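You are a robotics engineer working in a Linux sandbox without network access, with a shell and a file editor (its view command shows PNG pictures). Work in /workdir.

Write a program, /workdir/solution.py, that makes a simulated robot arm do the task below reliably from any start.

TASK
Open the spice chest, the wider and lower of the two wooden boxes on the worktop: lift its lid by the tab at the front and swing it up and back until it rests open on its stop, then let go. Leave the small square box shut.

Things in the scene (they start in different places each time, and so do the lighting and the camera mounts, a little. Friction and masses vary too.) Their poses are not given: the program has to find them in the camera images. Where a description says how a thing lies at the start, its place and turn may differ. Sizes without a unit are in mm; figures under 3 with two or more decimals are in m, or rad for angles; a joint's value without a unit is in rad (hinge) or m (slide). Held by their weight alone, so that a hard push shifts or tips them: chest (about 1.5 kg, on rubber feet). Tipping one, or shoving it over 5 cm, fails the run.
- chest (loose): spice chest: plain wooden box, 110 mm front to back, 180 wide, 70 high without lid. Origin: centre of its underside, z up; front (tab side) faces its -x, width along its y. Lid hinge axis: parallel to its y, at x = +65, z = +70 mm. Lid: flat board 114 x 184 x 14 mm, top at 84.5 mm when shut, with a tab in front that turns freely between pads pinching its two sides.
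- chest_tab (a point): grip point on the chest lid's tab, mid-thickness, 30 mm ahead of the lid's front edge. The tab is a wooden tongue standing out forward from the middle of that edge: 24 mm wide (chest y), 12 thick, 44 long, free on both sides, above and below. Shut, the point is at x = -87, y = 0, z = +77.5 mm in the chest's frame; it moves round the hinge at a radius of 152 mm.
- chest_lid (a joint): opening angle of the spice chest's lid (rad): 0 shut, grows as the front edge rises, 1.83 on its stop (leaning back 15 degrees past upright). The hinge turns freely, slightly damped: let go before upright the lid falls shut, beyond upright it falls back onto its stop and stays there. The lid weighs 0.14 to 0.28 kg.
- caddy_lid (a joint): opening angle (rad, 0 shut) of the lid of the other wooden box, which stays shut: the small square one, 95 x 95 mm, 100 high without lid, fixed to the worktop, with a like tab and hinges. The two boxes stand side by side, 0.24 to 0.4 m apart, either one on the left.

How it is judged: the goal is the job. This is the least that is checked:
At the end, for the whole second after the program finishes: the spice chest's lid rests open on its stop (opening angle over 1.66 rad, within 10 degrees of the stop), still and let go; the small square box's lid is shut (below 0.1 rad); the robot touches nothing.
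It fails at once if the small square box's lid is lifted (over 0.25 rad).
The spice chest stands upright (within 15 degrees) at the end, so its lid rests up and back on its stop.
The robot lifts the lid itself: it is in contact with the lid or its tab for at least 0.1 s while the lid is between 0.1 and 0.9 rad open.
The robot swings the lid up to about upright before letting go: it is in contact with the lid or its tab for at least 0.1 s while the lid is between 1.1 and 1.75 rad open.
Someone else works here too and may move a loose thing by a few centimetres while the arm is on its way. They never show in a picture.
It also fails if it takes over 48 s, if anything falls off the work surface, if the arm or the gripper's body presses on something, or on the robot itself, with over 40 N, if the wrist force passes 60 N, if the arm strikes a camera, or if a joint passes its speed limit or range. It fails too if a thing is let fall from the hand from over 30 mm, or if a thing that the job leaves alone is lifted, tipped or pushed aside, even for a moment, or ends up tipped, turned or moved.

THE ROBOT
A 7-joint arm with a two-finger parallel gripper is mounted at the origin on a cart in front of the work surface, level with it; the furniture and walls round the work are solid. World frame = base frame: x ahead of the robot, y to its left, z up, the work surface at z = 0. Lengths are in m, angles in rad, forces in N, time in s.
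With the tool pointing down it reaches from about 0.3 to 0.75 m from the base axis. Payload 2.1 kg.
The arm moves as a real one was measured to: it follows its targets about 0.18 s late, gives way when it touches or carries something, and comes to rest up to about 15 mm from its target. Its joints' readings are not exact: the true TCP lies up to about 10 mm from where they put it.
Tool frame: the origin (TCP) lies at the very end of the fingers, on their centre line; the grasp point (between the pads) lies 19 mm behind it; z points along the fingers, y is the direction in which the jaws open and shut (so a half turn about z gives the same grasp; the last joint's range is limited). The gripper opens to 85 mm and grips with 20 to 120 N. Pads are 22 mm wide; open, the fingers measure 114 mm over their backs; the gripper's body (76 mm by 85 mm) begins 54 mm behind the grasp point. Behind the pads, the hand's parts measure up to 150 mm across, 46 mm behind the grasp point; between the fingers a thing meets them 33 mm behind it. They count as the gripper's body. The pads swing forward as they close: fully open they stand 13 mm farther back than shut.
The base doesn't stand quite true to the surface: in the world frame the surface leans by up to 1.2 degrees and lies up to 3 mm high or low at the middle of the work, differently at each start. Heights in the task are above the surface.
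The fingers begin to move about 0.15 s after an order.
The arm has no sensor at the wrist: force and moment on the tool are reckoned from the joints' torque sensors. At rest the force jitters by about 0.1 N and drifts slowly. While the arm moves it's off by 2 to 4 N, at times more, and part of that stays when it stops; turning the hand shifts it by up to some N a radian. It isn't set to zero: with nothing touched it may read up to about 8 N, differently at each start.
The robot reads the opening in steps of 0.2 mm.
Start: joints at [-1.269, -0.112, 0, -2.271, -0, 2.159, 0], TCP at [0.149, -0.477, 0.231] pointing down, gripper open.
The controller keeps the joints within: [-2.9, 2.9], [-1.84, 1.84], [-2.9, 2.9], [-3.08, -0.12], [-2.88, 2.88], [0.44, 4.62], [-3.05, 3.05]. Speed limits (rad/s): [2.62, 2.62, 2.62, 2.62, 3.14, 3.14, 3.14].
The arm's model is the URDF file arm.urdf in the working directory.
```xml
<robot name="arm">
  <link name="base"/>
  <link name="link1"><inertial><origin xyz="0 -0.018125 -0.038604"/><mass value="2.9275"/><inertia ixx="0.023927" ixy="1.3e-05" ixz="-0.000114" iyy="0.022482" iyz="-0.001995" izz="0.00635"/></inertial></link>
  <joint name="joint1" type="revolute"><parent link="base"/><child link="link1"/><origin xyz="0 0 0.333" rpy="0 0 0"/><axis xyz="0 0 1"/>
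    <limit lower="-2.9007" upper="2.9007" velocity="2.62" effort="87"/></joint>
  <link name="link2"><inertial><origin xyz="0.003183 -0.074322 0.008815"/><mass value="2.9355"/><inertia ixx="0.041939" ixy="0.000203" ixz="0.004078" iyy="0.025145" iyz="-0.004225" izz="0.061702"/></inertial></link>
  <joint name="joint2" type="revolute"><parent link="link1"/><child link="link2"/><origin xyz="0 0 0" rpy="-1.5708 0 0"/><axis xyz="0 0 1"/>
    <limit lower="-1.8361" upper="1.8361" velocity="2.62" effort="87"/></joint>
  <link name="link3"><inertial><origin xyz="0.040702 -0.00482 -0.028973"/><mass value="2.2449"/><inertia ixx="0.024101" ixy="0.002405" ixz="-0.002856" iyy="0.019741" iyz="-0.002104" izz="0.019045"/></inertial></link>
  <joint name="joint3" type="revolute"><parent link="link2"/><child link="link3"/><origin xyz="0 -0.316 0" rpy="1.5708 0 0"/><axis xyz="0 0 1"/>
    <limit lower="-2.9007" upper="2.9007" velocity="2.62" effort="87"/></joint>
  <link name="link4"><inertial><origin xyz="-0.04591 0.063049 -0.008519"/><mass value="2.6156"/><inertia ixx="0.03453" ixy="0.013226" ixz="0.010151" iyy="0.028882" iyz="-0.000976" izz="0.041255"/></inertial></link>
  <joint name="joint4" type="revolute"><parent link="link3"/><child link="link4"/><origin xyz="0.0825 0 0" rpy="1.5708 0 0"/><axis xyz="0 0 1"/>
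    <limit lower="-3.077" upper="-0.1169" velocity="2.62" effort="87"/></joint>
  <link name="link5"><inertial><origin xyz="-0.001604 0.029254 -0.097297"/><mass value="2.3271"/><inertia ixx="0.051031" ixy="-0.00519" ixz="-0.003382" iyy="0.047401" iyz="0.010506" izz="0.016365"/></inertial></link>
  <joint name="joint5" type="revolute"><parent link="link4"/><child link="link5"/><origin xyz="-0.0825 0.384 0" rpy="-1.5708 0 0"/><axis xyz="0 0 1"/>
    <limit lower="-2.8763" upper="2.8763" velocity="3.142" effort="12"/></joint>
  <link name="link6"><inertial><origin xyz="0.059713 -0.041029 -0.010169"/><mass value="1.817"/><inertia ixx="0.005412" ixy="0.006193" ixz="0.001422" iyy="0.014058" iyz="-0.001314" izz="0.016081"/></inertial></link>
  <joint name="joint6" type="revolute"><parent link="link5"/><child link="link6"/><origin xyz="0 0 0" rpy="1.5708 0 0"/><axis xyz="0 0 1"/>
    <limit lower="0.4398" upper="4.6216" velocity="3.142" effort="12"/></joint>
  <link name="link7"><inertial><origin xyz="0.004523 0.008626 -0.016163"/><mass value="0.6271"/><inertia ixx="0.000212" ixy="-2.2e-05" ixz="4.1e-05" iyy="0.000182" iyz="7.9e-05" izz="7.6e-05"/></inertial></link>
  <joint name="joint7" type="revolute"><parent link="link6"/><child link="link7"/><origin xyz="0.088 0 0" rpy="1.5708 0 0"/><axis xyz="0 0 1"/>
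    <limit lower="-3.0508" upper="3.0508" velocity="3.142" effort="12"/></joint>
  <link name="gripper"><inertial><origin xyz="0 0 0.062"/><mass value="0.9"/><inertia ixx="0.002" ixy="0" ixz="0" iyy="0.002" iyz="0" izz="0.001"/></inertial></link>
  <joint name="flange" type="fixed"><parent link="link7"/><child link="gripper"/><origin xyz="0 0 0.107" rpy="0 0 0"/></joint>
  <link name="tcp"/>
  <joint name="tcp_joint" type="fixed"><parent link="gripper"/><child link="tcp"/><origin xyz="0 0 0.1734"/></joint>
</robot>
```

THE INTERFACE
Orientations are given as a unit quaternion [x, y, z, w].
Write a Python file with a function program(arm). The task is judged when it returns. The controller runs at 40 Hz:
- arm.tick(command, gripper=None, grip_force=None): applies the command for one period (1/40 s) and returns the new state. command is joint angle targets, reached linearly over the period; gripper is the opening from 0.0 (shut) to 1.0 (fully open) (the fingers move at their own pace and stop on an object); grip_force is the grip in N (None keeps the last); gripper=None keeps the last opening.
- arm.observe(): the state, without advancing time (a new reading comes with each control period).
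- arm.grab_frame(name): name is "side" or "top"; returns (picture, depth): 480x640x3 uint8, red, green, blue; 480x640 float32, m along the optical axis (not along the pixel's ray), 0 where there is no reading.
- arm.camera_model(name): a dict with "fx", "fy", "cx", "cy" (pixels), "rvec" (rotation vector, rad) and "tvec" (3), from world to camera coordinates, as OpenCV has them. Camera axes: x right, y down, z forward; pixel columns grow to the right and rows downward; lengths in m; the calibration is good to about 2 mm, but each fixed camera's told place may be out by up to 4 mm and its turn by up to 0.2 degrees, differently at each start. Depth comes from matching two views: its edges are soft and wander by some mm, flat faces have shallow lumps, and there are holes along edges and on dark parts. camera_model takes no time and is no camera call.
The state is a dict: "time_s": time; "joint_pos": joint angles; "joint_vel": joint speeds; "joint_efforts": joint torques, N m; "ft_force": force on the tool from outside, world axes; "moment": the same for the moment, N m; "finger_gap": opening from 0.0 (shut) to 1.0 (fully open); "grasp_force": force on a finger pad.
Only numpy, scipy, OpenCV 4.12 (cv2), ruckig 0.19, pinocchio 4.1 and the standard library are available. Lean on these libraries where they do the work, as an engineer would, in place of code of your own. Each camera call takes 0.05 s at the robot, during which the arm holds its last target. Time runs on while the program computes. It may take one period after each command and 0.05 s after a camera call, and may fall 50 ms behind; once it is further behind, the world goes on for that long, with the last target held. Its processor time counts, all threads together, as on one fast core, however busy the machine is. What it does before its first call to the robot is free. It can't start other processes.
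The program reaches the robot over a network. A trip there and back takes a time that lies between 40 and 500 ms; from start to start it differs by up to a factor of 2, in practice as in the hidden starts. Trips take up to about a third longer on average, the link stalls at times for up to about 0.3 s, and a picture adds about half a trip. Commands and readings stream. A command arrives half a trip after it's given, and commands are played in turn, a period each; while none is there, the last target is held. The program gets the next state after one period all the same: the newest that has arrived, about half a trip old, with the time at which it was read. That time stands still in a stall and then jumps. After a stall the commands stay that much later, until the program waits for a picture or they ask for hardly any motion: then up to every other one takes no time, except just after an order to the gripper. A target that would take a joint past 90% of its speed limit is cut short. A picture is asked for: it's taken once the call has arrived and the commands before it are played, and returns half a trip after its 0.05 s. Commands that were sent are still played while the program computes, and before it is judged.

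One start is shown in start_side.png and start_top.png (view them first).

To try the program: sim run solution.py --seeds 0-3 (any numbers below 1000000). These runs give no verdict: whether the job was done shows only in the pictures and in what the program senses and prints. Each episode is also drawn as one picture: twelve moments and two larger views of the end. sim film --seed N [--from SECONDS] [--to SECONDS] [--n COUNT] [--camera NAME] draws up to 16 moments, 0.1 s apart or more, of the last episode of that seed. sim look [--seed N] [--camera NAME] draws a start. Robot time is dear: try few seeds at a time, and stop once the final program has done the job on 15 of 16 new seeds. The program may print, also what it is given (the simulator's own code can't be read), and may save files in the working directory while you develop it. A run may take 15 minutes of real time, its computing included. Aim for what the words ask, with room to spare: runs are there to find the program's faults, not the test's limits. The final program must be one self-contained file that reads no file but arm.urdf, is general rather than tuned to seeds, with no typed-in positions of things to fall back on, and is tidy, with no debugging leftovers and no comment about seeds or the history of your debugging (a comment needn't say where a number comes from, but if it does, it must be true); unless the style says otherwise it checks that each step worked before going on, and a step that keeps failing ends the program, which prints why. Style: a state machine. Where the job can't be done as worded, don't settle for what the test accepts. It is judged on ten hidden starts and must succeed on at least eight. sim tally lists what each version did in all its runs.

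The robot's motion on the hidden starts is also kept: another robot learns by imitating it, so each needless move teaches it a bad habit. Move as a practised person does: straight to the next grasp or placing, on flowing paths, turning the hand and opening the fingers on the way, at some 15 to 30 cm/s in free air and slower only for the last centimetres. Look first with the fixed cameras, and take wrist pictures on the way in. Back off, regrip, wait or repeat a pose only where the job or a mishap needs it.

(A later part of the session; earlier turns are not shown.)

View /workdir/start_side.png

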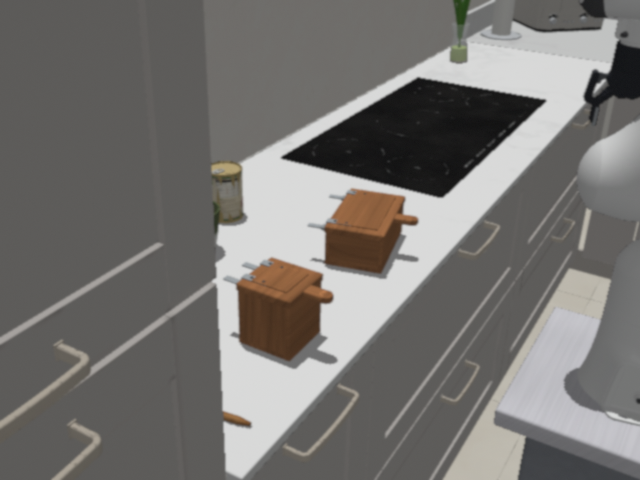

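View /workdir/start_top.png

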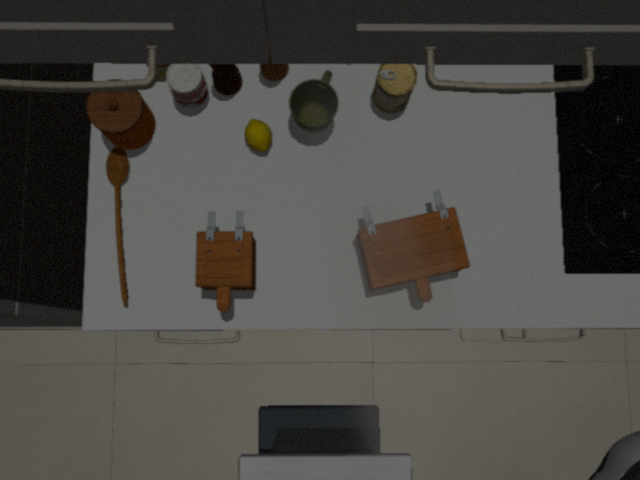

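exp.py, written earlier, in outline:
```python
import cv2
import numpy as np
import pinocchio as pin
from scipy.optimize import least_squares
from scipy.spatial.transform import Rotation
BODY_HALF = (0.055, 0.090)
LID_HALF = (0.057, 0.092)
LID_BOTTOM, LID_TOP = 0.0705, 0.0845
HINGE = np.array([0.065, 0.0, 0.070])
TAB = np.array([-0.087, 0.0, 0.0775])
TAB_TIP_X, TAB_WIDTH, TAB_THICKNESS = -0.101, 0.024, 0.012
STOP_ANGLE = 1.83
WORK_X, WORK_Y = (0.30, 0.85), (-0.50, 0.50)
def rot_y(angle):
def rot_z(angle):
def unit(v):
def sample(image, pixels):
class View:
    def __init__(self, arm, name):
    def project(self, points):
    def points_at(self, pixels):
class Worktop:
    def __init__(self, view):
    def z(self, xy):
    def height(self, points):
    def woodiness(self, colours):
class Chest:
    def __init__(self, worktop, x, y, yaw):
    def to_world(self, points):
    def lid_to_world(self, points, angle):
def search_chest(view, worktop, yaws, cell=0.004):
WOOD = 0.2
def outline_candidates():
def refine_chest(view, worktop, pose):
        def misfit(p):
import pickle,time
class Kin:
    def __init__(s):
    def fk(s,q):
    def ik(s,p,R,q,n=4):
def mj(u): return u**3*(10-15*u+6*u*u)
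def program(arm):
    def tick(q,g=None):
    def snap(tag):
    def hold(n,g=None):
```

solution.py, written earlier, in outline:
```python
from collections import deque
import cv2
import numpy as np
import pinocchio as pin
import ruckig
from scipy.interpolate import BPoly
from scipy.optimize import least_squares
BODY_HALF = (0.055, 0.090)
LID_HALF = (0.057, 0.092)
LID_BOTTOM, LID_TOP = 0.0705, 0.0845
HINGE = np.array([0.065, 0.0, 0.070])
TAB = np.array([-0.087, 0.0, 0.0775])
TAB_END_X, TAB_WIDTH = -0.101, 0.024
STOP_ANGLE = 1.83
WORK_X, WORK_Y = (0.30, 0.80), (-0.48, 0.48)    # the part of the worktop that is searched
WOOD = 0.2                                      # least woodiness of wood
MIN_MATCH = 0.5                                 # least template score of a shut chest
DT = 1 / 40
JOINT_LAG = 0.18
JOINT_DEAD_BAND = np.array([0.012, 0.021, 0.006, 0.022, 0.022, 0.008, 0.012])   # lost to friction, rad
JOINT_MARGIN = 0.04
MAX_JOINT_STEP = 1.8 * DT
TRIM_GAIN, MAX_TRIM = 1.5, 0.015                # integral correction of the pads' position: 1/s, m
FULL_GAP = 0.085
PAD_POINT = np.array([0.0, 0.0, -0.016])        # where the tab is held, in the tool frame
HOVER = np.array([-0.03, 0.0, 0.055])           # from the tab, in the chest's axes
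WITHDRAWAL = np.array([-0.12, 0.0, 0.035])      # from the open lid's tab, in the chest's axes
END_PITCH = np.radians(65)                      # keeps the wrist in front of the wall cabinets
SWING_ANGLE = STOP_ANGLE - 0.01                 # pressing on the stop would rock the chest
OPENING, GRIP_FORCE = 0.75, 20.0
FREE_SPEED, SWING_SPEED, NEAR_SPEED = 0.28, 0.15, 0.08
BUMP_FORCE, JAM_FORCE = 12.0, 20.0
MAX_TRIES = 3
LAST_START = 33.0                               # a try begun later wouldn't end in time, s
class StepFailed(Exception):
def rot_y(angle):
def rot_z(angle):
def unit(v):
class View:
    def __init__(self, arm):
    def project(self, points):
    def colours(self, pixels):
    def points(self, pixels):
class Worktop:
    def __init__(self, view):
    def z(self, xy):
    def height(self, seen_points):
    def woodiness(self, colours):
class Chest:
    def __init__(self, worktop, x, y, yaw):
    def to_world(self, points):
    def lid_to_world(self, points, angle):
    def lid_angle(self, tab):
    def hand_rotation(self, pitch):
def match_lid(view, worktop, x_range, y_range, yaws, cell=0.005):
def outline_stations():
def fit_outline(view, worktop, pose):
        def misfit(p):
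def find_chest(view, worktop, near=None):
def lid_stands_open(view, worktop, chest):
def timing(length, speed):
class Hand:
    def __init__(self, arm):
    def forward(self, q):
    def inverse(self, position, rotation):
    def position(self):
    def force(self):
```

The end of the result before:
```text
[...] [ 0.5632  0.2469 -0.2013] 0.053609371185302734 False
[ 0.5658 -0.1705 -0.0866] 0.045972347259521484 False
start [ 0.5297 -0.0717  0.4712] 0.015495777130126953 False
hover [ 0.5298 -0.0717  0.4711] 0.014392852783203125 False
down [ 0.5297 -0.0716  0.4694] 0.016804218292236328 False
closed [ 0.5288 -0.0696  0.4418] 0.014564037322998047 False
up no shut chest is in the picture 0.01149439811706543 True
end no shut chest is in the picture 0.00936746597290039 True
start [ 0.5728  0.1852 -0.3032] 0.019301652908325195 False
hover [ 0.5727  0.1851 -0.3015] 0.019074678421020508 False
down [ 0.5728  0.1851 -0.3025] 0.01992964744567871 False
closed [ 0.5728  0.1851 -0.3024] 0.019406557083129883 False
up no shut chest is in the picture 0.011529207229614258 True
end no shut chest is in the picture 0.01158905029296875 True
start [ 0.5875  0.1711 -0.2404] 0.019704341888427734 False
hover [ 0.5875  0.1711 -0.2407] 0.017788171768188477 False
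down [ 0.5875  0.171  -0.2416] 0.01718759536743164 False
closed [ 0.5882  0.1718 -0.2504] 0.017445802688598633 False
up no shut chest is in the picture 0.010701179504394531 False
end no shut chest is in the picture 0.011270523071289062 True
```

```bash
cd /workdir; sim run dbg.py --seeds 3-6
```

```text
seed 3: ran (10.62 s, 0.05 s of it while the program computed)
  peaks (forces smoothed over 0.04 s; joint_speed as a share of its limit): {'wrist_N': 7.01, 'joint_speed': 0.26}
  printed:
    look       t=0.00 err [0. 0. 0.] trim [0. 0. 0.] dF [0. 0. 0.] max 0.0 gap 85.0 pose [ 500.3 -160.     4.2]
    approach   t=2.30 err [-21.7   2.9  -2.1] trim [ 5.9 -2.2 -0.5] dF [-2.7 -0.4 -0.7] max 3.6 gap 63.7 
    look_again t=2.30 err [-21.7   2.9  -2.1] trim [ 5.9 -2.2 -0.5] dF [0. 0. 0.] max 0.0 gap 63.7 pose [ 500.3 -159.9    4.2]
    reach_in   t=4.10 err [-0.7  3.4 -1.9] trim [-1.9 -3.9 -3.9] dF [-0.3  0.7  0.4] max 1.7 gap 63.7 
    grip       t=4.69 err [ 0.9 -1.6 -1.6] trim [-1.9 -3.9 -3.9] dF [-3.7  1.2  3.9] max 5.5 gap 23.3 
    swing      t=7.42 err [-1.1 -2.2  2.9] trim [-1.9 -3.9 -3.9] dF [ 2.9 -2.6 -1.7] max 13.6 gap 23.3 angle 1.799
    let_go     t=7.84 err [-0.8 -1.6  0.9] trim [-1.9 -3.9 -3.9] dF [ 1.1  0.3 -3.4] max 3.5 gap 37.8 
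    withdraw   t=9.02 err [ 11.2 -12.1  -8. ] trim [-1.8 -2.3 -3.3] dF [1.  0.4 0.1] max 3.8 gap 63.7 
    verify     t=9.02 err [ 11.2 -12.1  -8. ] trim [-1.8 -2.3 -3.3] dF [0. 0. 0.] max 0.0 gap 63.7 
    The chest's lid rests open on its stop.
seed 4: ran (13.02 s)
  peaks (forces smoothed over 0.04 s; joint_speed as a share of its limit): {'wrist_N': 6.84, 'joint_speed': 0.25}
  printed:
    look       t=0.00 err [0. 0. 0.] trim [0. 0. 0.] dF [0. 0. 0.] max 0.0 gap 85.0 pose [563.2 246.9 -11.5]
    approach   t=3.88 err [  2.1 -15.2   7.2] trim [ 3.6 -1.  -6.4] dF [ 4.2 -0.4 -0.3] max 6.1 gap 63.7 
    look_again t=3.88 err [  2.1 -15.2   7.2] trim [ 3.6 -1.  -6.4] dF [0. 0. 0.] max 0.0 gap 63.7 pose [563.2 246.8 -11.6]
    reach_in   t=6.60 err [3.2 1.6 0.2] trim [-3.7  4.  -1.5] dF [-0.  -0.5  1.9] max 2.7 gap 63.7 
    grip       t=7.18 err [-0.1  0.8 -1.2] trim [-3.7  4.  -1.5] dF [ 1.1 -1.2  1. ] max 1.9 gap 23.3 
    swing      t=9.91 err [-2.2 -0.5  7.1] trim [-3.7  4.  -1.5] dF [-2.2  0.5  2.5] max 10.0 gap 23.1 angle 1.793
    let_go     t=10.31 err [-2.2 -0.2  4.1] trim [-3.7  4.  -1.5] dF [ 0.3  0.2 -3.5] max 3.9 gap 37.6 
    withdraw   t=11.43 err [10.1 15.3 -3.7] trim [-3.8  3.4 -1.4] dF [ 0.2  1.3 -1. ] max 3.0 gap 63.7 
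    verify     t=11.43 err [10.1 15.3 -3.7] trim [-3.8  3.4 -1.4] dF [0. 0. 0.] max 0.0 gap 63.7 
    The chest's lid rests open on its stop.
seed 5: ran (11.19 s)
  peaks (forces smoothed over 0.04 s; joint_speed as a share of its limit): {'wrist_N': 7.38, 'joint_speed': 0.25}
  printed:
    look       t=0.00 err [0. 0. 0.] trim [0. 0. 0.] dF [0. 0. 0.] max 0.0 gap 85.0 pose [ 565.8 -170.5   -5. ]
    approach   t=2.41 err [-30.3 -14.7  11.7] trim [ 7.4 -1.3  0.3] dF [-3.2 -3.1 -0.2] max 5.0 gap 63.7 
    look_again t=2.41 err [-30.3 -14.7  11.7] trim [ 7.4 -1.3  0.3] dF [0. 0. 0.] max 0.0 gap 63.7 pose [ 565.8 -170.4   -4.9]
    reach_in   t=4.34 err [-1.6  3.2 -0.2] trim [-0.6 -6.3 -2.9] dF [-0.4 -0.   0.3] max 2.0 gap 63.7 
    grip       t=4.97 err [ 0.2 -3.6 -1.9] trim [-0.6 -6.3 -2.9] dF [-1.5  0.2  2.9] max 3.3 gap 23.3 
    swing      t=7.74 err [-1.2 -4.4  3.5] trim [-0.6 -6.3 -2.9] dF [-1.  -2.5 -1.3] max 11.8 gap 23.3 angle 1.802
    let_go     t=8.22 err [-0.6 -4.2  0.1] trim [-0.6 -6.3 -2.9] dF [ 1.1  1.9 -3.2] max 4.1 gap 42.7 
    withdraw   t=9.52 err [  8.8 -17.1  -2.6] trim [-0.7 -1.8 -3.1] dF [ 0.7 -0.3  0.2] max 3.5 gap 63.7 
    verify     t=9.52 err [  8.8 -17.1  -2.6] trim [-0.7 -1.8 -3.1] dF [0. 0. 0.] max 0.0 gap 63.7 
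    The chest's lid rests open on its stop.
seed 6: ran (20.72 s)
  peaks (forces smoothed over 0.04 s; joint_speed as a share of its limit): {'wrist_N': 6.71, 'joint_speed': 0.26}
  printed:
    look       t=0.00 err [0. 0. 0.] trim [0. 0. 0.] dF [0. 0. 0.] max 0.0 gap 85.0 pose [552.5 128.1  -4.8]
    approach   t=3.33 err [  3.4 -43.8  32.7] trim [10.6  0.8  3.4] dF [-5.1 -1.4 -0.6] max 6.0 gap 63.7 
    look_again t=3.33 err [  3.4 -43.8  32.7] trim [10.6  0.8  3.4] dF [0. 0. 0.] max 0.0 gap 63.7 pose [552.5 128.1  -4.8]
    reach_in   t=7.63 err [19.3 14.2 22.2] trim [-3.8  2.7 -0.7] dF [ 0.9 -0.1  1.2] max 3.0 gap 63.7 
    reach_in failed: the pads didn't get to the tab
    back_off   t=9.38 err [7.5 2.2 4.7] trim [-6.2 -4.  -2.6] dF [-0.4 -1.4 -1.6] max 5.3 gap 63.7 
    look       t=9.38 err [7.5 2.2 4.7] trim [-6.2 -4.  -2.6] dF [0. 0. 0.] max 0.0 gap 63.7 pose [552.6 128.3  -4.8]
    approach   t=10.69 err [-15.4 -10.7  -4.4] trim [ 8.1  2.1 -9.6] dF [-2.3  2.   1.4] max 5.1 gap 63.7 
    look_again t=10.69 err [-15.4 -10.7  -4.4] trim [ 8.1  2.1 -9.6] dF [0. 0. 0.] max 0.0 gap 63.7 pose [552.5 128.3  -4.8]
    reach_in   t=13.41 err [ 3.1  1.2 -1.7] trim [-4.7  3.5 -2. ] dF [ 2.2 -0.1 -1.2] max 3.5 gap 63.7 
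    grip       t=14.07 err [-2.9  1.3 -2.8] trim [-4.7  3.5 -2. ] dF [-0.6 -1.4  1.8] max 6.4 gap 23.3 
    swing      t=17.01 err [-5.7  0.2  4. ] trim [-4.7  3.5 -2. ] dF [-0.9  0.2  1.5] max 10.1 gap 23.3 angle 1.790
    let_go     t=17.60 err [-5.5  0.3  1.7] trim [-4.7  3.5 -2. ] dF [ 0.7  1.2 -3.9] max 4.1 gap 39.0 
    withdraw   t=18.96 err [ 7.3 13.  -4.6] trim [-4.9 -2.3 -1. ] dF [0.2 0.2 1.1] max 2.8 gap 63.7 
    verify     t=18.96 err [ 7.3 13.  -4.6] trim [-4.9 -2.3 -1. ] dF [0. 0. 0.] max 0.0 gap 63.7 
    The chest's lid rests open on its stop.
seed 3 drawn, picture: /workdir/pics/film_13_3.png
seed 4 drawn, picture: /workdir/pics/film_13_4.png
seed 5 drawn, picture: /workdir/pics/film_13_5.png
seed 6 drawn, picture: /workdir/pics/film_13_6.png
4 run
```

```bash
cd /workdir; cat > t5.py <<'E'
from solution import *
import pickle,sys
from exp import Kin
k=Kin(); np.set_printoptions(precision=1,suppress=True,linewidth=220)
def P(q): T=k.fk(q); return T.act(PAD_POINT)
L=pickle.load(open(sys.argv[1],'rb'))['log']
for i in range(int(sys.argv[2]),min(len(L),int(sys.argv[3])),int(sys.argv[4])):
    ph,q,s,g,tr=L[i]; print(i,ph[:6],'%.3f'%s['time_s'],g*1e3,'e',(P(s['joint_pos'])-g)*1e3,'tr',tr*1e3,'dq',((q-s['joint_pos'])*1e3).astype(int),'F',s['ft_force'],'%.2f'%s['finger_gap'])
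E
ls data; python t5.py data/r_0.552_0.128.pkl 0 330 4; python t5.py data/r_0.500_-0.160.pkl 60 400 4
```

```text
c218587558.pkl
c218587598.pkl
c218587632.pkl
c218587672.pkl
c218596304.pkl
c218596642.pkl
e_0.531_-0.072.pkl
e_0.573_0.185.pkl
e_0.588_0.171.pkl
r_0.500_-0.160.pkl
r_0.552_0.128.pkl
r_0.563_0.247.pkl
r_0.566_-0.171.pkl
0 approa 0.175 [ 148.7 -477.7  248.2] e [-0. -0. -0.] tr [0. 0. 0.] dq [0 0 0 0 0 0 0] F [-0.7  3.5  0.4] 1.00
4 approa 0.283 [ 149.5 -477.   248.2] e [-0.8 -0.7 -0. ] tr [ 0. -0.  0.] dq [  3  -8   1 -10   2   1   0] F [-0.8  3.6  0.4] 1.00
8 approa 0.383 [ 153.5 -473.5  248.2] e [-4.8 -4.2 -0. ] tr [ 0. -0.  0.] dq [ 18 -29  10 -32  17  11  -2] F [-0.7  3.7  0.4] 1.00
12 approa 0.475 [ 162.4 -465.5  248.2] e [-13.6 -12.2   0. ] tr [-0.  0.  0.] dq [ 31 -45  18 -51  28  17  -9] F [-0.8  3.7  0.3] 0.96
16 approa 0.583 [ 176.2 -452.6  248.2] e [-24.8 -24.    0.1] tr [-0.  0.  0.] dq [ 50 -70  27 -79  34  26 -14] F [-1.8  2.7  1.4] 0.79
20 approa 0.692 [ 193.9 -435.   248.1] e [-34.  -36.9   0.4] tr [-0.2  0.2 -0. ] dq [  72  -99   33 -112   41   38  -15] F [-2.7  2.8  1.3] 0.75
24 approa 0.783 [ 212.9 -414.9  247.9] e [-42.6 -49.6   0.7] tr [-0.6  0.6 -0.1] dq [  97 -125   36 -142   47   51  -15] F [-3.4  2.   1.1] 0.75
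28 approa 0.892 [ 231.4 -393.9  247.6] e [-45.  -57.3   1. ] tr [-1.1  1.2 -0.1] dq [ 117 -142   33 -159   50   58  -11] F [-2.8  2.9  0.5] 0.75
32 approa 0.950 [ 249.2 -372.3  247. ] e [-52.4 -69.5   1.4] tr [-1.8  1.9 -0.2] dq [ 147 -163   33 -181   55   65    9] F [-3.5  2.1  0.2] 0.75
36 approa 0.950 [ 266.3 -350.2  246.2] e [-69.5 -91.6   2.2] tr [-2.5  2.6 -0.2] dq [ 199 -197   41 -218   64   77   20] F [-3.5  2.1  0.2] 0.75
40 approa 1.183 [ 282.8 -327.6  245.2] e [-43.5 -67.6   3. ] tr [-3.2  3.3 -0.3] dq [ 165 -153   16 -168   49   66   29] F [-1.5  4.2  1.6] 0.75
44 approa 1.283 [ 298.6 -304.5  243.9] e [-53.  -78.9   4.9] tr [-3.9  3.9 -0.4] dq [ 203 -156   17 -175   54   73   39] F [-1.9  5.3  0.3] 0.75
48 approa 1.375 [ 313.7 -281.   242.2] e [-67.2 -97.4   6.9] tr [-4.3  4.2 -0.7] dq [ 255 -165   23 -189   59   83   54] F [-3.9  2.6  1.5] 0.75
52 approa 1.483 [ 328.1 -257.1  240.2] e [ -73.3 -109.3    7.5] tr [-4.4  4.3 -1. ] dq [ 289 -166   30 -191   55   91   71] F [-4.9  2.6  1.1] 0.75
56 approa 1.583 [ 341.8 -232.7  237.7] e [ -72.1 -114.5    8. ] tr [-4.5  4.3 -1. ] dq [ 306 -159   31 -186   49   98   87] F [-3.5  2.4  0.9] 0.75
60 approa 1.675 [ 354.7 -208.1  234.9] e [ -69.  -117.3    9.3] tr [-4.6  4.4 -0.9] dq [ 321 -146   28 -178   42  106   98] F [-3.2  2.2 -0.2] 0.75
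64 approa 1.775 [ 366.8 -183.1  231.5] e [ -64.5 -116.9   11.2] tr [-4.8  4.5 -0.8] dq [ 329 -125   24 -163   35  113  107] F [-4.5  2.9 -1.2] 0.75
68 approa 1.883 [ 378.2 -157.8  227.7] e [ -59.9 -114.9   13.4] tr [-4.8  4.5 -0.7] dq [ 330  -97   20 -145   26  121  115] F [-4.6  3.5  0.1] 0.75
72 approa 1.967 [ 388.7 -132.2  223.3] e [ -59.4 -119.9   16.1] tr [-4.7  4.5 -0.6] dq [ 347  -72   19 -133   -6  134  129] F [-3.8  3.2  0.1] 0.75
76 approa 2.092 [ 398.3 -106.3  218.3] e [ -53.7 -115.1   17.9] tr [-4.4  4.3 -0.6] dq [ 336  -12   17 -110  -37  140  136] F [-4.8  3.4  0.8] 0.75
80 approa 2.183 [407.  -80.3 212.7] e [ -51.8 -118.5   20.8] tr [-4.   4.1 -0.5] dq [345  30  16 -96 -49 153 148] F [-5.4  2.9  0.1] 0.75
84 approa 2.275 [414.7 -54.2 206.4] e [ -49.3 -121.8   24. ] tr [-3.4  3.9 -0.4] dq [351  60  14 -81 -63 166 160] F [-4.2  2.6  0.5] 0.75
88 approa 2.383 [421.4 -27.9 199.4] e [ -44.4 -120.3   26.8] tr [-2.8  3.6 -0.4] dq [343  90  10 -64 -81 176 171] F [-4.9  2.6  0.6] 0.75
92 approa 2.483 [427.   -1.5 191.8] e [ -42.1 -120.4   29.3] tr [-2.1  3.3 -0.4] dq [340 123   6 -45 -99 190 187] F [-4.   2.2  1.2] 0.75
96 approa 2.583 [431.5  24.8 183.3] e [ -42.3 -120.1   28.7] tr [-0.8  2.9 -0.1] dq [ 333  153    2    0 -117  203  199] F [-4.8  2.8  0. ] 0.75
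100 approa 2.683 [434.9  51.  174.1] e [ -40.4 -120.5   28.7] tr [1.2 2.5 0.8] dq [ 324  178   -2   47 -138  207  209] F [-4.7  3.4  0.6] 0.75
104 approa 2.775 [437.1  76.9 164.2] e [ -36.7 -123.4   31.3] tr [3.5 2.1 2.1] dq [ 319  202   -6   67 -163  210  223] F [-5.8  1.9 -0.1] 0.75
108 approa 2.883 [438.  100.5 154.4] e [ -30.6 -119.8   33.4] tr [5.9 1.9 3.5] dq [ 301  217  -21   85 -185  202  229] F [-4.9  2.4  0.5] 0.75
112 approa 2.983 [438.  118.8 146.2] e [ -24.  -112.9   35.1] tr [8.2 1.8 4.9] dq [ 284  224  -39  100 -201  183  230] F [-5.1  1.1 -0.4] 0.75
116 approa 3.092 [437.7 130.6 140.6] e [-12.4 -96.6  38.6] tr [10.   1.8  5.8] dq [ 257  218  -58  102 -201  144  215] F [-5.6  1.5 -0.7] 0.75
120 approa 3.158 [437.4 136.3 137.9] e [ -5.7 -84.5  40.6] tr [10.8  1.7  5.6] dq [ 249  210  -80   96 -198  128  204] F [-5.7  2.   1. ] 0.75
124 approa 3.283 [437.4 137.6 137.2] e [  1.9 -53.6  35.7] tr [10.9  1.3  4.6] dq [ 203  169 -101   76 -162   92  158] F [-5.   1.5  0. ] 0.75
128 reach_ 3.792 [437.4 137.7 137.2] e [10.6  5.1  5.5] tr [10.3  0.6  3.2] dq [ 37  23 -42  18 -35  11  34] F [-7.   2.  -0.1] 0.75
132 reach_ 3.883 [437.6 137.7 136.7] e [11.1  4.3  5.2] tr [ 8.6 -0.1  2.4] dq [ 41  19 -45  -6 -37  13  37] F [-6.9  2.1 -0.8] 0.75
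136 reach_ 4.008 [438.5 137.6 135. ] e [10.7  3.6  7. ] tr [ 7.  -0.7  1.6] dq [ 41  23 -45 -36 -42  21  42] F [-6.8  2.9 -1.1] 0.75
140 reach_ 4.100 [440.4 137.4 131.5] e [ 8.7  3.3 10. ] tr [ 5.3 -1.2  0.7] dq [ 37  34 -43 -38 -48  34  47] F [-6.   3.1  0. ] 0.75
144 reach_ 4.208 [443.1 137.2 126.3] e [0.4 1.3 8.5] tr [ 3.9 -1.6  0. ] dq [ 29  47 -39 -27 -54  52  52] F [-5.   2.6  0.3] 0.75
148 reach_ 4.317 [446.6 136.9 119.8] e [-10.8  -1.5   5.4] tr [ 3.9 -1.6  0. ] dq [ 21  64 -35  25 -59  67  54] F [-6.2  2.5 -0.2] 0.75
152 reach_ 4.400 [450.3 136.6 112.8] e [-17.1  -2.5   6.9] tr [ 5.1 -1.3  0.6] dq [ 16  84 -33  59 -62  74  55] F [-6.2  2.6 -0.5] 0.75
156 reach_ 4.508 [454.  136.3 105.7] e [-18.5  -2.1  10.2] tr [ 6.7 -0.8  1.5] dq [  9 100 -29  75 -60  64  52] F [-7.2  1.1 -1.2] 0.75
160 reach_ 4.608 [457.7 136.   98.7] e [-13.7   0.1  18.2] tr [ 7.9 -0.5  2.1] dq [ -6 115 -27  79 -60  53  52] F [-7.7  1.3  0.3] 0.75
164 reach_ 4.708 [461.2 135.7  92.2] e [-8.8  1.3 24.4] tr [ 7.9 -0.5  2.1] dq [-15 122 -24  73 -62  54  54] F [-7.5  2.1 -0.3] 0.75
168 reach_ 4.808 [463.8 135.5  87.2] e [-4.9  0.8 25.8] tr [ 7.3 -0.5  1.8] dq [-17 117 -19  64 -65  56  56] F [-7.6  3.   0.1] 0.75
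172 reach_ 4.900 [465.6 135.3  83.8] e [-1.5 -1.9 23.4] tr [ 6.1 -0.3  1.1] dq [-15 104 -13  53 -66  53  57] F [-7.4  3.4  0.1] 0.75
176 reach_ 5.017 [466.4 135.3  82.3] e [ 2.8 -5.5 16.6] tr [4.8 0.3 0.4] dq [ -9  76  -5  39 -62  41  59] F [-7.5  2.6  0.5] 0.75
180 reach_ 5.108 [466.6 135.3  81.9] e [ 4.9 -6.6 10.8] tr [ 3.5  1.2 -0.3] dq [ -6  55  -1  29 -58  31  60] F [-6.6  2.3  0. ] 0.75
184 reach_ 5.217 [466.6 135.3  81.9] e [ 6.  -6.4  5. ] tr [ 2.3  2.3 -1. ] dq [ -3  36   2  19 -52  22  58] F [-6.7  2.2 -0.1] 0.75
188 reach_ 5.300 [466.6 135.3  81.9] e [ 6.1 -5.7  2.1] tr [ 1.4  3.2 -1.5] dq [  1  27   6   0 -50  17  56] F [-6.8  2.1  0.2] 0.75
192 reach_ 5.408 [466.6 135.3  81.9] e [ 5.8 -5.2  0.2] tr [ 0.5  4.  -1.7] dq [  7  21  12 -25 -44  14  53] F [-7.   2.9  0.8] 0.75
196 reach_ 5.500 [466.6 135.3  81.9] e [ 5.1 -5.  -1. ] tr [-0.3  4.8 -1.6] dq [ 15  17  16 -30 -39  13  51] F [-6.7  2.2  1.6] 0.75
200 reach_ 5.608 [466.6 135.3  81.9] e [ 1.5 -3.5 -4.8] tr [-1.   5.5 -1.3] dq [ 21  -1  13 -28 -33  13  49] F [-4.6  1.6  1.5] 0.75
204 reach_ 5.683 [466.6 135.3  81.9] e [-4.6 -1.5 -9.6] tr [-0.8  5.9 -0.2] dq [ 18 -36  11 -20 -25   3  43] F [-4.8  1.8  0.2] 0.75
208 reach_ 5.808 [466.6 135.3  81.9] e [-12.7   3.8 -14.7] tr [0.5 5.8 1.6] dq [  3 -45   7   4  17 -11  16] F [-7.4  1.8 -0.5] 0.75
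212 reach_ 5.908 [466.6 135.3  81.9] e [-13.2   8.5 -13.6] tr [2.5 4.9 3.8] dq [-20 -46   6  40  40 -21 -12] F [-6.2  2.3 -1.4] 0.75
216 reach_ 6.008 [466.6 135.3  81.9] e [-10.7  10.2  -8.7] tr [4.3 3.5 5.6] dq [-28 -38   5  43  49 -26 -28] F [-7.6  2.6 -2.6] 0.75
220 reach_ 6.108 [466.6 135.3  81.9] e [-2.6 11.1  0.9] tr [5.7 1.9 6.6] dq [-28 -26   5  37  48 -29 -38] F [-8.1  3.3 -1.1] 0.75
224 reach_ 6.217 [466.6 135.3  81.9] e [10.7  9.2 13.3] tr [5.3 0.3 5.7] dq [-19 -13   0  17  38 -23 -40] F [-5.4  3.3  0. ] 0.75
228 reach_ 6.300 [466.6 135.3  81.9] e [16.8  6.5 19.1] tr [ 3.3 -0.9  3.3] dq [-12   0 -11 -28  12   1 -34] F [-6.   3.5 -0.1] 0.75
232 reach_ 6.417 [466.6 135.3  81.9] e [19.8  3.8 21.5] tr [ 0.6 -1.7  0.3] dq [ -5  31 -15 -53 -35  19  -6] F [-6.8  3.1 -0.6] 0.75
236 reach_ 6.517 [466.6 135.3  81.9] e [18.4  0.7 19.9] tr [-2.4 -2.2 -2.9] dq [ -3  45 -14 -59 -50  33  14] F [-5.7  3.5  0.4] 0.75
240 reach_ 6.583 [466.6 135.3  81.9] e [12.7 -2.5 14.8] tr [-4.9 -2.1 -5.7] dq [  1  47 -14 -54 -65  43  29] F [-4.2  3.1  1. ] 0.75
244 reach_ 6.708 [466.6 135.3  81.9] e [-4.8 -8.4 -2.7] tr [-5.6 -1.3 -6.7] dq [  4  34  -9 -28 -59  45  37] F [-5.4  2.1 -0.4] 0.75
248 reach_ 6.808 [466.6 135.3  81.9] e [-14.3 -10.6 -14.2] tr [-4.2  0.1 -5.6] dq [ -1  18   2  -7 -43  30  35] F [-5.6  3.2 -0.6] 0.75
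252 reach_ 6.908 [466.6 135.3  81.9] e [-18.5 -10.3 -20.2] tr [-1.8  1.7 -3.1] dq [-6  4 14 39 -2  0 22] F [-6.1  2.7 -0.4] 0.75
256 reach_ 7.008 [466.6 135.3  81.9] e [-19.3  -9.9 -21.9] tr [1.  3.2 0.1] dq [ -6 -20  19  57  42 -21  -8] F [-5.9  2.8 -0.1] 0.75
260 reach_ 7.108 [466.6 135.3  81.9] e [-16.4  -8.5 -20. ] tr [3.8 4.7 3.3] dq [ -4 -46  22  62  55 -37 -20] F [-8.4  1.8 -1.2] 0.75
264 reach_ 7.200 [466.6 135.3  81.9] e [ -6.8  -5.5 -13.7] tr [5.8 5.8 6. ] dq [  6 -49  22  51  62 -47 -29] F [-7.4  1.4 -0.8] 0.75
268 reach_ 7.300 [466.6 135.3  81.9] e [ 6.9 -1.  -2. ] tr [6.  6.3 7.4] dq [ 23 -44  18  30  55 -50 -31] F [-6.4  3.1 -0.4] 0.75
272 reach_ 7.408 [466.6 135.3  81.9] e [17.6  3.3 11.4] tr [4.3 6.2 6.9] dq [ 26 -30   9   7  41 -38 -28] F [-5.4  1.5 -0.3] 0.75
276 reach_ 7.500 [466.6 135.3  81.9] e [20.7  7.5 18.6] tr [1.5 5.6 4.8] dq [ 25 -19  -8 -42   9 -13  -7] F [-5.8  1.3 -0.3] 0.75
280 reach_ 7.583 [466.6 135.3  81.9] e [20.2 12.2 21.7] tr [-1.6  4.1  1.8] dq [ 18 -10 -17 -62 -32  14  13] F [-5.6  1.9 -0.5] 0.75
284 back_o 7.700 [486.  149.4 104.1] e [-2.6  0.3 -1.7] tr [-3.8  2.6 -0.7] dq [ 14 -19  12  20  45 -58 -33] F [-4.   3.9  1.8] 0.75
288 back_o 7.808 [485.2 149.2 104.6] e [-11.8  -2.7  -9.8] tr [-2.9  2.7 -0. ] dq [ 19 -22  15  65  77 -69 -52] F [-5.1  3.3 -0.1] 0.75
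292 back_o 7.883 [482.3 148.5 106.8] e [-15.4  -4.1 -16.7] tr [-0.8  3.3  1.9] dq [ 24 -35  13  75  91 -79 -59] F [-8.7  2.2 -3. ] 0.75
296 back_o 8.017 [476.8 147.2 111.5] e [  0.9   4.4 -11. ] tr [1.1 3.6 4.2] dq [ 23 -59   6  30  82 -83 -66] F [-6.1  1.9 -1.1] 0.75
300 back_o 8.108 [469.5 145.4 119.5] e [18.6 12.7 -7.1] tr [1.4 2.8 4.3] dq [ 20 -91  -3 -54  76 -79 -70] F [-5.6  2.4  0.3] 0.75
304 back_o 8.208 [461.7 143.6 130.9] e [30.8 17.9 -9.2] tr [0.6 1.3 2.6] dq [  18 -127  -15  -97   75  -78  -77] F [-5.   2.8  0.1] 0.75
308 back_o 8.308 [455.  142.  144.1] e [ 32.9  17.9 -19.4] tr [-0.9 -0.7  0.2] dq [  19 -162  -18 -117   78  -78  -83] F [-3.9  3.7 -0.7] 0.75
312 back_o 8.400 [449.8 140.7 158.1] e [ 28.3  14.5 -34.2] tr [-2.2 -2.3 -1.5] dq [  24 -193  -22 -115   82  -90  -90] F [-5.4  3.3 -0.7] 0.75
316 back_o 8.492 [445.7 139.7 172.5] e [ 22.9  10.5 -46.6] tr [-2.8 -3.5 -2.2] dq [  29 -212  -23  -98   84 -114  -94] F [-5.3  3.2 -1.2] 0.75
320 back_o 8.600 [442.7 139.  187.2] e [ 17.    5.9 -52.9] tr [-3.  -4.  -2.4] dq [  33 -210  -23  -71   81 -134  -91] F [-5.9  3.2 -1.1] 0.75
324 back_o 8.692 [440.5 138.4 202. ] e [ 13.1   3.1 -56.7] tr [-2.9 -4.1 -2.4] dq [  33 -204  -21  -47   78 -150  -88] F [-6.2  3.4 -1.5] 0.75
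328 back_o 8.817 [438.9 138.1 216.9] e [  8.2   0.5 -53.1] tr [-2.8 -4.  -2.3] dq [  31 -173  -18    7   69 -146  -78] F [-6.5  2.8 -0.8] 0.75
60 approa 1.717 [ 348.4 -217.6  175. ] e [-45.  -53.7  40.7] tr [-6.3  4.3 -2.2] dq [ 205   72  -15 -122   74  202 -188] F [-1.2 -0.2  1.2] 0.75
64 approa 1.833 [ 360.7 -199.8  159.6] e [-42.8 -45.6  42.1] tr [-5.8  3.7 -2.6] dq [ 194  115  -31  -92   77  214 -192] F [-0.3 -0.6  1.2] 0.75
68 approa 1.925 [ 370.3 -185.5  146. ] e [-43.9 -38.4  40.2] tr [-4.5  2.7 -2.8] dq [ 189  149  -39  -62   83  224 -201] F [-0.6 -0.   0.9] 0.75
72 approa 2.033 [ 376.7 -175.9  136.1] e [-40.  -25.7  29.9] tr [-2.5  1.4 -2.6] dq [ 163  153  -47  -26   80  194 -189] F [-0.3  0.3 -0.4] 0.75
76 approa 2.125 [ 380.  -170.8  130.7] e [-34.6 -15.3  19.6] tr [ 0.1  0.  -2.1] dq [ 134  139  -51    1   70  151 -166] F [-1.1 -0.4 -0.1] 0.75
80 approa 2.233 [ 381.  -169.2  128.9] e [-26.3  -2.9   5.6] tr [ 3.  -1.2 -1.4] dq [  92  102  -50   54   52   92 -122] F [-1.7  2.   0.3] 0.75
84 reach_ 2.558 [ 381.1 -169.1  128.8] e [ 0.7  3.4 -4.3] tr [ 5.9 -2.2 -0.5] dq [ 21  28 -26  42  29  -1 -52] F [-0.9  0.4 -0. ] 0.75
88 reach_ 2.633 [ 381.3 -169.   128.6] e [ 5.9  0.8 -0.1] tr [ 5.4 -2.5 -0.2] dq [ 21  25 -27  29  27  -1 -48] F [-1.4  0.5  0.3] 0.75
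92 reach_ 2.758 [ 382.  -168.9  127.2] e [ 8.6 -1.6  4.2] tr [ 4.2 -2.4 -0.5] dq [ 23  29 -27  20  28   3 -45] F [-1.9  0.3 -0.8] 0.75
96 reach_ 2.867 [ 383.7 -168.7  124.3] e [ 7.2 -2.2  7.6] tr [ 2.9 -2.2 -1.2] dq [ 26  40 -26  18  33  16 -47] F [-1.6  0.2 -0.8] 0.75
100 reach_ 2.942 [ 386.4 -168.5  119.6] e [ 4.5 -2.5 12.1] tr [ 1.6 -1.8 -1.9] dq [ 30  59 -24  19  41  34 -50] F [-1.5  0.  -0.7] 0.75
104 reach_ 3.067 [ 389.9 -168.2  113.4] e [ 0.5 -2.3 16.9] tr [ 0.4 -1.5 -2.6] dq [ 33  82 -21  23  52  56 -55] F [-1.1  0.1 -0.1] 0.75
108 reach_ 3.158 [ 393.8 -167.9  106.5] e [-3.4 -2.1 21.5] tr [-0.7 -1.3 -3.2] dq [ 37 105 -19  29  64  75 -61] F [-0.8 -0.6  0.4] 0.75
112 reach_ 3.267 [ 397.7 -167.6   99.6] e [-6.3 -1.5 23.8] tr [-1.7 -1.2 -3.7] dq [ 39 120 -17  37  72  82 -66] F [-0.9 -0.9  0.8] 0.75
116 reach_ 3.358 [ 401.7 -167.3   92.6] e [-9.  -0.8 25. ] tr [-2.4 -1.1 -4.2] dq [ 39 131 -16  46  78  83 -71] F [-1.1 -0.6  0.7] 0.75
120 reach_ 3.450 [ 405.4 -167.    86.1] e [-11.3   0.   24.6] tr [-2.9 -1.2 -4.4] dq [ 38 136 -12  55  83  80 -75] F [-1.3 -0.5  0.8] 0.75
124 reach_ 3.558 [ 408.5 -166.8   80.7] e [-11.9   0.8  21.4] tr [-3.1 -1.4 -4.5] dq [ 35 128  -7  59  81  68 -75] F [-1.2  0.3  0.8] 0.75
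128 reach_ 3.667 [ 410.6 -166.6   77. ] e [-10.9   1.3  16.8] tr [-3.  -1.7 -4.5] dq [ 30 111  -2  58  74  53 -71] F [-2.2 -0.3  0.1] 0.75
132 reach_ 3.767 [ 411.7 -166.5   75. ] e [-8.8  2.  11.6] tr [-2.8 -2.  -4.4] dq [ 24  90  -2  53  63  39 -64] F [-1.2  0.8  0.2] 0.75
136 reach_ 3.867 [ 412.1 -166.5   74.4] e [-5.9  2.8  6.1] tr [-2.6 -2.4 -4.3] dq [ 18  67  -7  45  52  24 -57] F [-1.8  0.6  0.1] 0.75
140 reach_ 3.933 [ 412.1 -166.5   74.4] e [-4.   3.4  2.8] tr [-2.3 -2.9 -4.2] dq [ 15  53 -15  40  46  16 -53] F [-0.9  0.4  0.1] 0.75
144 reach_ 4.042 [ 412.1 -166.5   74.4] e [-1.6  3.7 -0.8] tr [-2.  -3.5 -4. ] dq [ 11  37 -19  33  39   8 -49] F [-1.   0.8  0.1] 0.75
148 grip 4.167 [ 412.1 -166.5   74.4] e [-0.   2.7 -2.5] tr [-1.9 -3.9 -3.9] dq [ 10  27 -19  27  35   5 -48] F [-1.3  1.1  0.9] 0.75
152 grip 4.275 [ 412.1 -166.5   74.4] e [ 0.4  0.8 -2.4] tr [-1.9 -3.9 -3.9] dq [ 10  25 -16  24  34   4 -47] F [-1.1  1.1  0.4] 0.75
156 grip 4.358 [ 412.1 -166.5   74.4] e [ 0.6 -0.5 -2. ] tr [-1.9 -3.9 -3.9] dq [ 11  25 -14  23  34   4 -46] F [-1.7  0.7  0.5] 0.75
160 grip 4.467 [ 412.1 -166.5   74.4] e [ 0.8 -1.4 -1.7] tr [-1.9 -3.9 -3.9] dq [ 11  25 -12  22  34   4 -46] F [-2.1  0.8  0.5] 0.64
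164 grip 4.567 [ 412.1 -166.5   74.4] e [ 0.9 -1.6 -1.6] tr [-1.9 -3.9 -3.9] dq [ 11  25 -12  22  34   4 -46] F [-2.1  0.9  0.7] 0.46
168 grip 4.667 [ 412.1 -166.5   74.4] e [ 0.9 -1.6 -1.6] tr [-1.9 -3.9 -3.9] dq [ 11  25 -12  22  34   4 -46] F [-2.1  0.9  0.6] 0.29
172 swing 4.767 [ 412.1 -166.5   74.5] e [ 0.9 -1.6 -1.7] tr [-1.9 -3.9 -3.9] dq [ 11  24 -12  22  34   4 -45] F [-5.1  2.2  4.9] 0.27
176 swing 4.867 [ 412.1 -166.5   76. ] e [ 0.8 -1.6 -3.2] tr [-1.9 -3.9 -3.9] dq [ 11  -4 -12  15  31  -4 -44] F [-5.3  2.3  4.9] 0.27
180 swing 4.967 [ 412.4 -166.5   80.5] e [ 0.6 -1.6 -7.8] tr [-1.9 -3.9 -3.9] dq [  7 -36 -13 -13  14 -21 -37] F [-5.3  2.3  4.9] 0.27
184 swing 5.058 [ 413.2 -166.5   88.8] e [ -0.1  -1.7 -15.7] tr [-1.9 -3.9 -3.9] dq [ -2 -61 -14 -29 -15 -36 -19] F [-4.8  2.  -0.3] 0.27
188 swing 5.167 [ 415.1 -166.3  100.5] e [ -2.2  -1.7 -27.1] tr [-1.9 -3.9 -3.9] dq [-17 -95 -14 -32 -20 -56 -10] F [-1.7  0.6 -1.1] 0.27
192 swing 5.250 [ 418.7 -166.1  114.4] e [ -5.7  -1.9 -40.1] tr [-1.9 -3.9 -3.9] dq [ -19 -129  -13  -30  -27  -80   -2] F [-0.5  1.  -2. ] 0.27
196 swing 5.367 [ 423.7 -165.8  128.5] e [-10.6  -2.5 -49.9] tr [-1.9 -3.9 -3.9] dq [ -20 -148   -8    0  -32  -94    6] F [ 0.3  2.1 -3.7] 0.27
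200 swing 5.467 [ 430.2 -165.3  142. ] e [-16.3  -3.  -55.7] tr [-1.9 -3.9 -3.9] dq [ -19 -150    0   32  -34  -98   14] F [-0.5  1.7 -3.6] 0.27
204 swing 5.567 [ 437.9 -164.8  154.8] e [-21.9  -3.7 -56.3] tr [-1.9 -3.9 -3.9] dq [ -13 -135    8   49  -32  -93   23] F [-5.   3.5 -3. ] 0.27
208 swing 5.675 [ 446.9 -164.2  166.8] e [-25.2  -4.5 -49.2] tr [-1.9 -3.9 -3.9] dq [  3 -98  10  67 -28 -83  32] F [-5.8  3.1 -1.2] 0.27
212 swing 5.758 [ 457.  -163.5  177.9] e [-28.5  -5.2 -43.6] tr [-1.9 -3.9 -3.9] dq [ 18 -67  10  83 -24 -74  41] F [-2.9  3.9 -2.3] 0.27
216 swing 5.858 [ 468.1 -162.7  187.9] e [-29.3  -5.1 -34.6] tr [-1.9 -3.9 -3.9] dq [ 24 -33   6  93 -10 -61  48] F [-1.4  1.  -4.6] 0.27
220 swing 5.958 [ 480.1 -161.8  196.8] e [-29.5  -5.  -27.4] tr [-1.9 -3.9 -3.9] dq [ 25  -6   5 101  27 -54  51] F [ 0.5 -1.6 -4.9] 0.27
224 swing 6.067 [ 493.  -160.9  204.4] e [-30.1  -5.1 -22. ] tr [-1.9 -3.9 -3.9] dq [ 26  44   4 105  32 -47  50] F [-0.2 -0.4 -4.4] 0.27
228 swing 6.150 [ 506.6 -159.9  210.8] e [-35.4  -5.4 -20.3] tr [-1.9 -3.9 -3.9] dq [ 30  70   5 118  38 -39  44] F [ 1.  -0.6 -6.2] 0.27
232 swing 6.267 [ 520.7 -158.9  215.7] e [-40.3  -5.5 -17.4] tr [-1.9 -3.9 -3.9] dq [ 34  88   6 127  45 -23  32] F [ 0.6 -3.  -5.2] 0.27
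236 swing 6.367 [ 535.2 -157.9  219.3] e [-47.8  -6.3 -19.2] tr [-1.9 -3.9 -3.9] dq [ 40 100   6 140  52  -1  27] F [-6.7 -0.9  2.7] 0.27
240 swing 6.458 [ 550.  -156.8  221.4] e [-53.5  -6.7 -15.7] tr [-1.9 -3.9 -3.9] dq [ 45 120   7 151  57  21  23] F [-6.  -1.1  3.8] 0.27
244 swing 6.567 [ 564.9 -155.7  222. ] e [-55.1  -6.7  -9.8] tr [-1.9 -3.9 -3.9] dq [ 45 135   8 153  63  35  16] F [-5.  -0.6  1.6] 0.27
248 swing 6.650 [ 579.3 -154.7  221.2] e [-57.6  -6.8  -4.7] tr [-1.9 -3.9 -3.9] dq [ 47 150   9 158  70  48   5] F [-4.  -1.1  1.5] 0.27
252 swing 6.758 [ 591.2 -153.8  219.5] e [-53.1  -6.4   1.1] tr [-1.9 -3.9 -3.9] dq [ 43 151   8 147  72  53 -21] F [-3.3 -2.3  1.2] 0.27
256 swing 6.867 [ 599.4 -153.2  217.8] e [-44.6  -5.6   5.2] tr [-1.9 -3.9 -3.9] dq [ 38 139   7 128  70  51 -26] F [-4.3 -2.5  1.4] 0.27
260 swing 6.975 [ 604.  -152.9  216.6] e [-33.1  -4.6   6.9] tr [-1.9 -3.9 -3.9] dq [ 32 115   2 101  66  41 -30] F [-3.5 -3.   2.8] 0.27
264 swing 7.033 [ 605.5 -152.8  216.2] e [-26.7  -4.    7. ] tr [-1.9 -3.9 -3.9] dq [ 30 100  -8  87  63  35 -31] F [-3.  -3.3  3.4] 0.27
268 swing 7.158 [ 605.6 -152.8  216.1] e [-13.   -2.9   5.3] tr [-1.9 -3.9 -3.9] dq [ 23  66 -12  54  52  19 -32] F [-2.  -2.3  3.5] 0.27
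272 swing 7.275 [ 605.6 -152.8  216.1] e [-4.9 -2.5  3.8] tr [-1.9 -3.9 -3.9] dq [ 20  44 -14  34  44  11 -32] F [-1.6 -0.7  3.8] 0.27
276 swing 7.317 [ 605.6 -152.8  216.1] e [-3.2 -2.3  3.4] tr [-1.9 -3.9 -3.9] dq [ 20  39 -16  29  42  10 -32] F [-2.1 -0.5  3.2] 0.27
280 let_go 7.467 [ 605.6 -152.8  216.1] e [-0.7 -2.2  2.8] tr [-1.9 -3.9 -3.9] dq [ 20  32 -17  22  39  10 -32] F [-2.6 -0.4  2.8] 0.27
284 let_go 7.575 [ 605.6 -152.8  216.1] e [-0.6 -2.2  2.8] tr [-1.9 -3.9 -3.9] dq [ 20  32 -17  22  39  10 -33] F [-2.7 -0.5  2.8] 0.27
288 let_go 7.658 [ 605.6 -152.8  216.1] e [-0.6 -2.2  2.8] tr [-1.9 -3.9 -3.9] dq [ 20  32 -17  22  39  10 -33] F [-2.7 -0.5  2.8] 0.27
292 let_go 7.767 [ 605.6 -152.8  216.1] e [-0.6 -2.1  2.6] tr [-1.9 -3.9 -3.9] dq [ 19  32 -16  22  38  10 -33] F [-2.  -0.3 -0.2] 0.32
296 withdr 7.867 [ 605.6 -152.8  216.1] e [-0.9 -1.4  0.2] tr [-1.9 -3.9 -3.9] dq [ 18  28 -16  22  35  10 -33] F [-0.9 -0.1 -0. ] 0.49
300 withdr 7.933 [ 604.6 -152.8  216.4] e [-0.1 -0.9 -2. ] tr [-1.9 -3.9 -3.9] dq [ 17   9 -16   4  35   9 -34] F [-0.6 -0.2  0.3] 0.60
304 withdr 8.067 [ 599.5 -153.2  217.8] e [ 4.7 -0.1 -5.5] tr [-1.9 -3.9 -3.9] dq [ 10 -38 -16 -40  37   8 -40] F [-0.7 -0.1  0.4] 0.75
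308 withdr 8.175 [ 588.  -154.1  220.9] e [16.1  0.7 -8.9] tr [-1.9 -3.9 -3.9] dq [-12 -72 -18 -74  44   0 -52] F [-0.7 -0.2  0.5] 0.75
312 withdr 8.267 [ 570.2 -155.4  225.7] e [ 33.9   1.6 -13.7] tr [-1.9 -3.9 -3.9] dq [ -22 -125  -21 -125   51  -13  -69] F [-0.2  0.   0.3] 0.75
316 withdr 8.367 [ 548.7 -156.9  231.6] e [ 53.2   1.3 -19.2] tr [-1.9 -3.9 -3.9] dq [ -32 -186  -23 -180   53  -22  -88] F [0.6 0.7 0. ] 0.75
320 withdr 8.467 [ 526.7 -158.5  237.5] e [ 67.4  -2.6 -24.4] tr [-1.9 -3.9 -3.9] dq [ -40 -237  -20 -219   49  -36 -100] F [ 0.5  0.7 -0.8] 0.75
324 withdr 8.575 [ 507.5 -160.   242.8] e [ 71.5  -7.9 -27.5] tr [-1.9 -3.9 -3.9] dq [ -45 -262  -16 -230   39  -49  -96] F [ 1.9  1.  -1.8] 0.75
328 withdr 8.667 [ 494.1 -160.9  246.4] e [ 68.2 -10.6 -27.3] tr [-1.9 -3.9 -3.9] dq [ -48 -260  -10 -220   28  -55  -89] F [ 0.6  0.7 -0.9] 0.75
332 withdr 8.767 [ 487.3 -161.4  248.3] e [ 54.5 -12.4 -22.9] tr [-1.9 -3.9 -3.9] dq [ -45 -220   -3 -182   15  -50  -78] F [ 0.5  0.4 -0.9] 0.75
336 withdr 8.875 [ 485.4 -161.6  248.8] e [ 34.2 -13.1 -15.9] tr [-1.9 -3.9 -3.9] dq [ -36 -154    9 -128   22  -34  -65] F [-0.6 -0.  -0.3] 0.75
340 withdr 8.967 [ 485.3 -161.6  248.8] e [ 18.2 -12.7 -10.4] tr [-1.9 -3.9 -3.9] dq [ -28 -100   22  -85   31  -21  -55] F [ 0.1  0.4 -0.5] 0.75
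```

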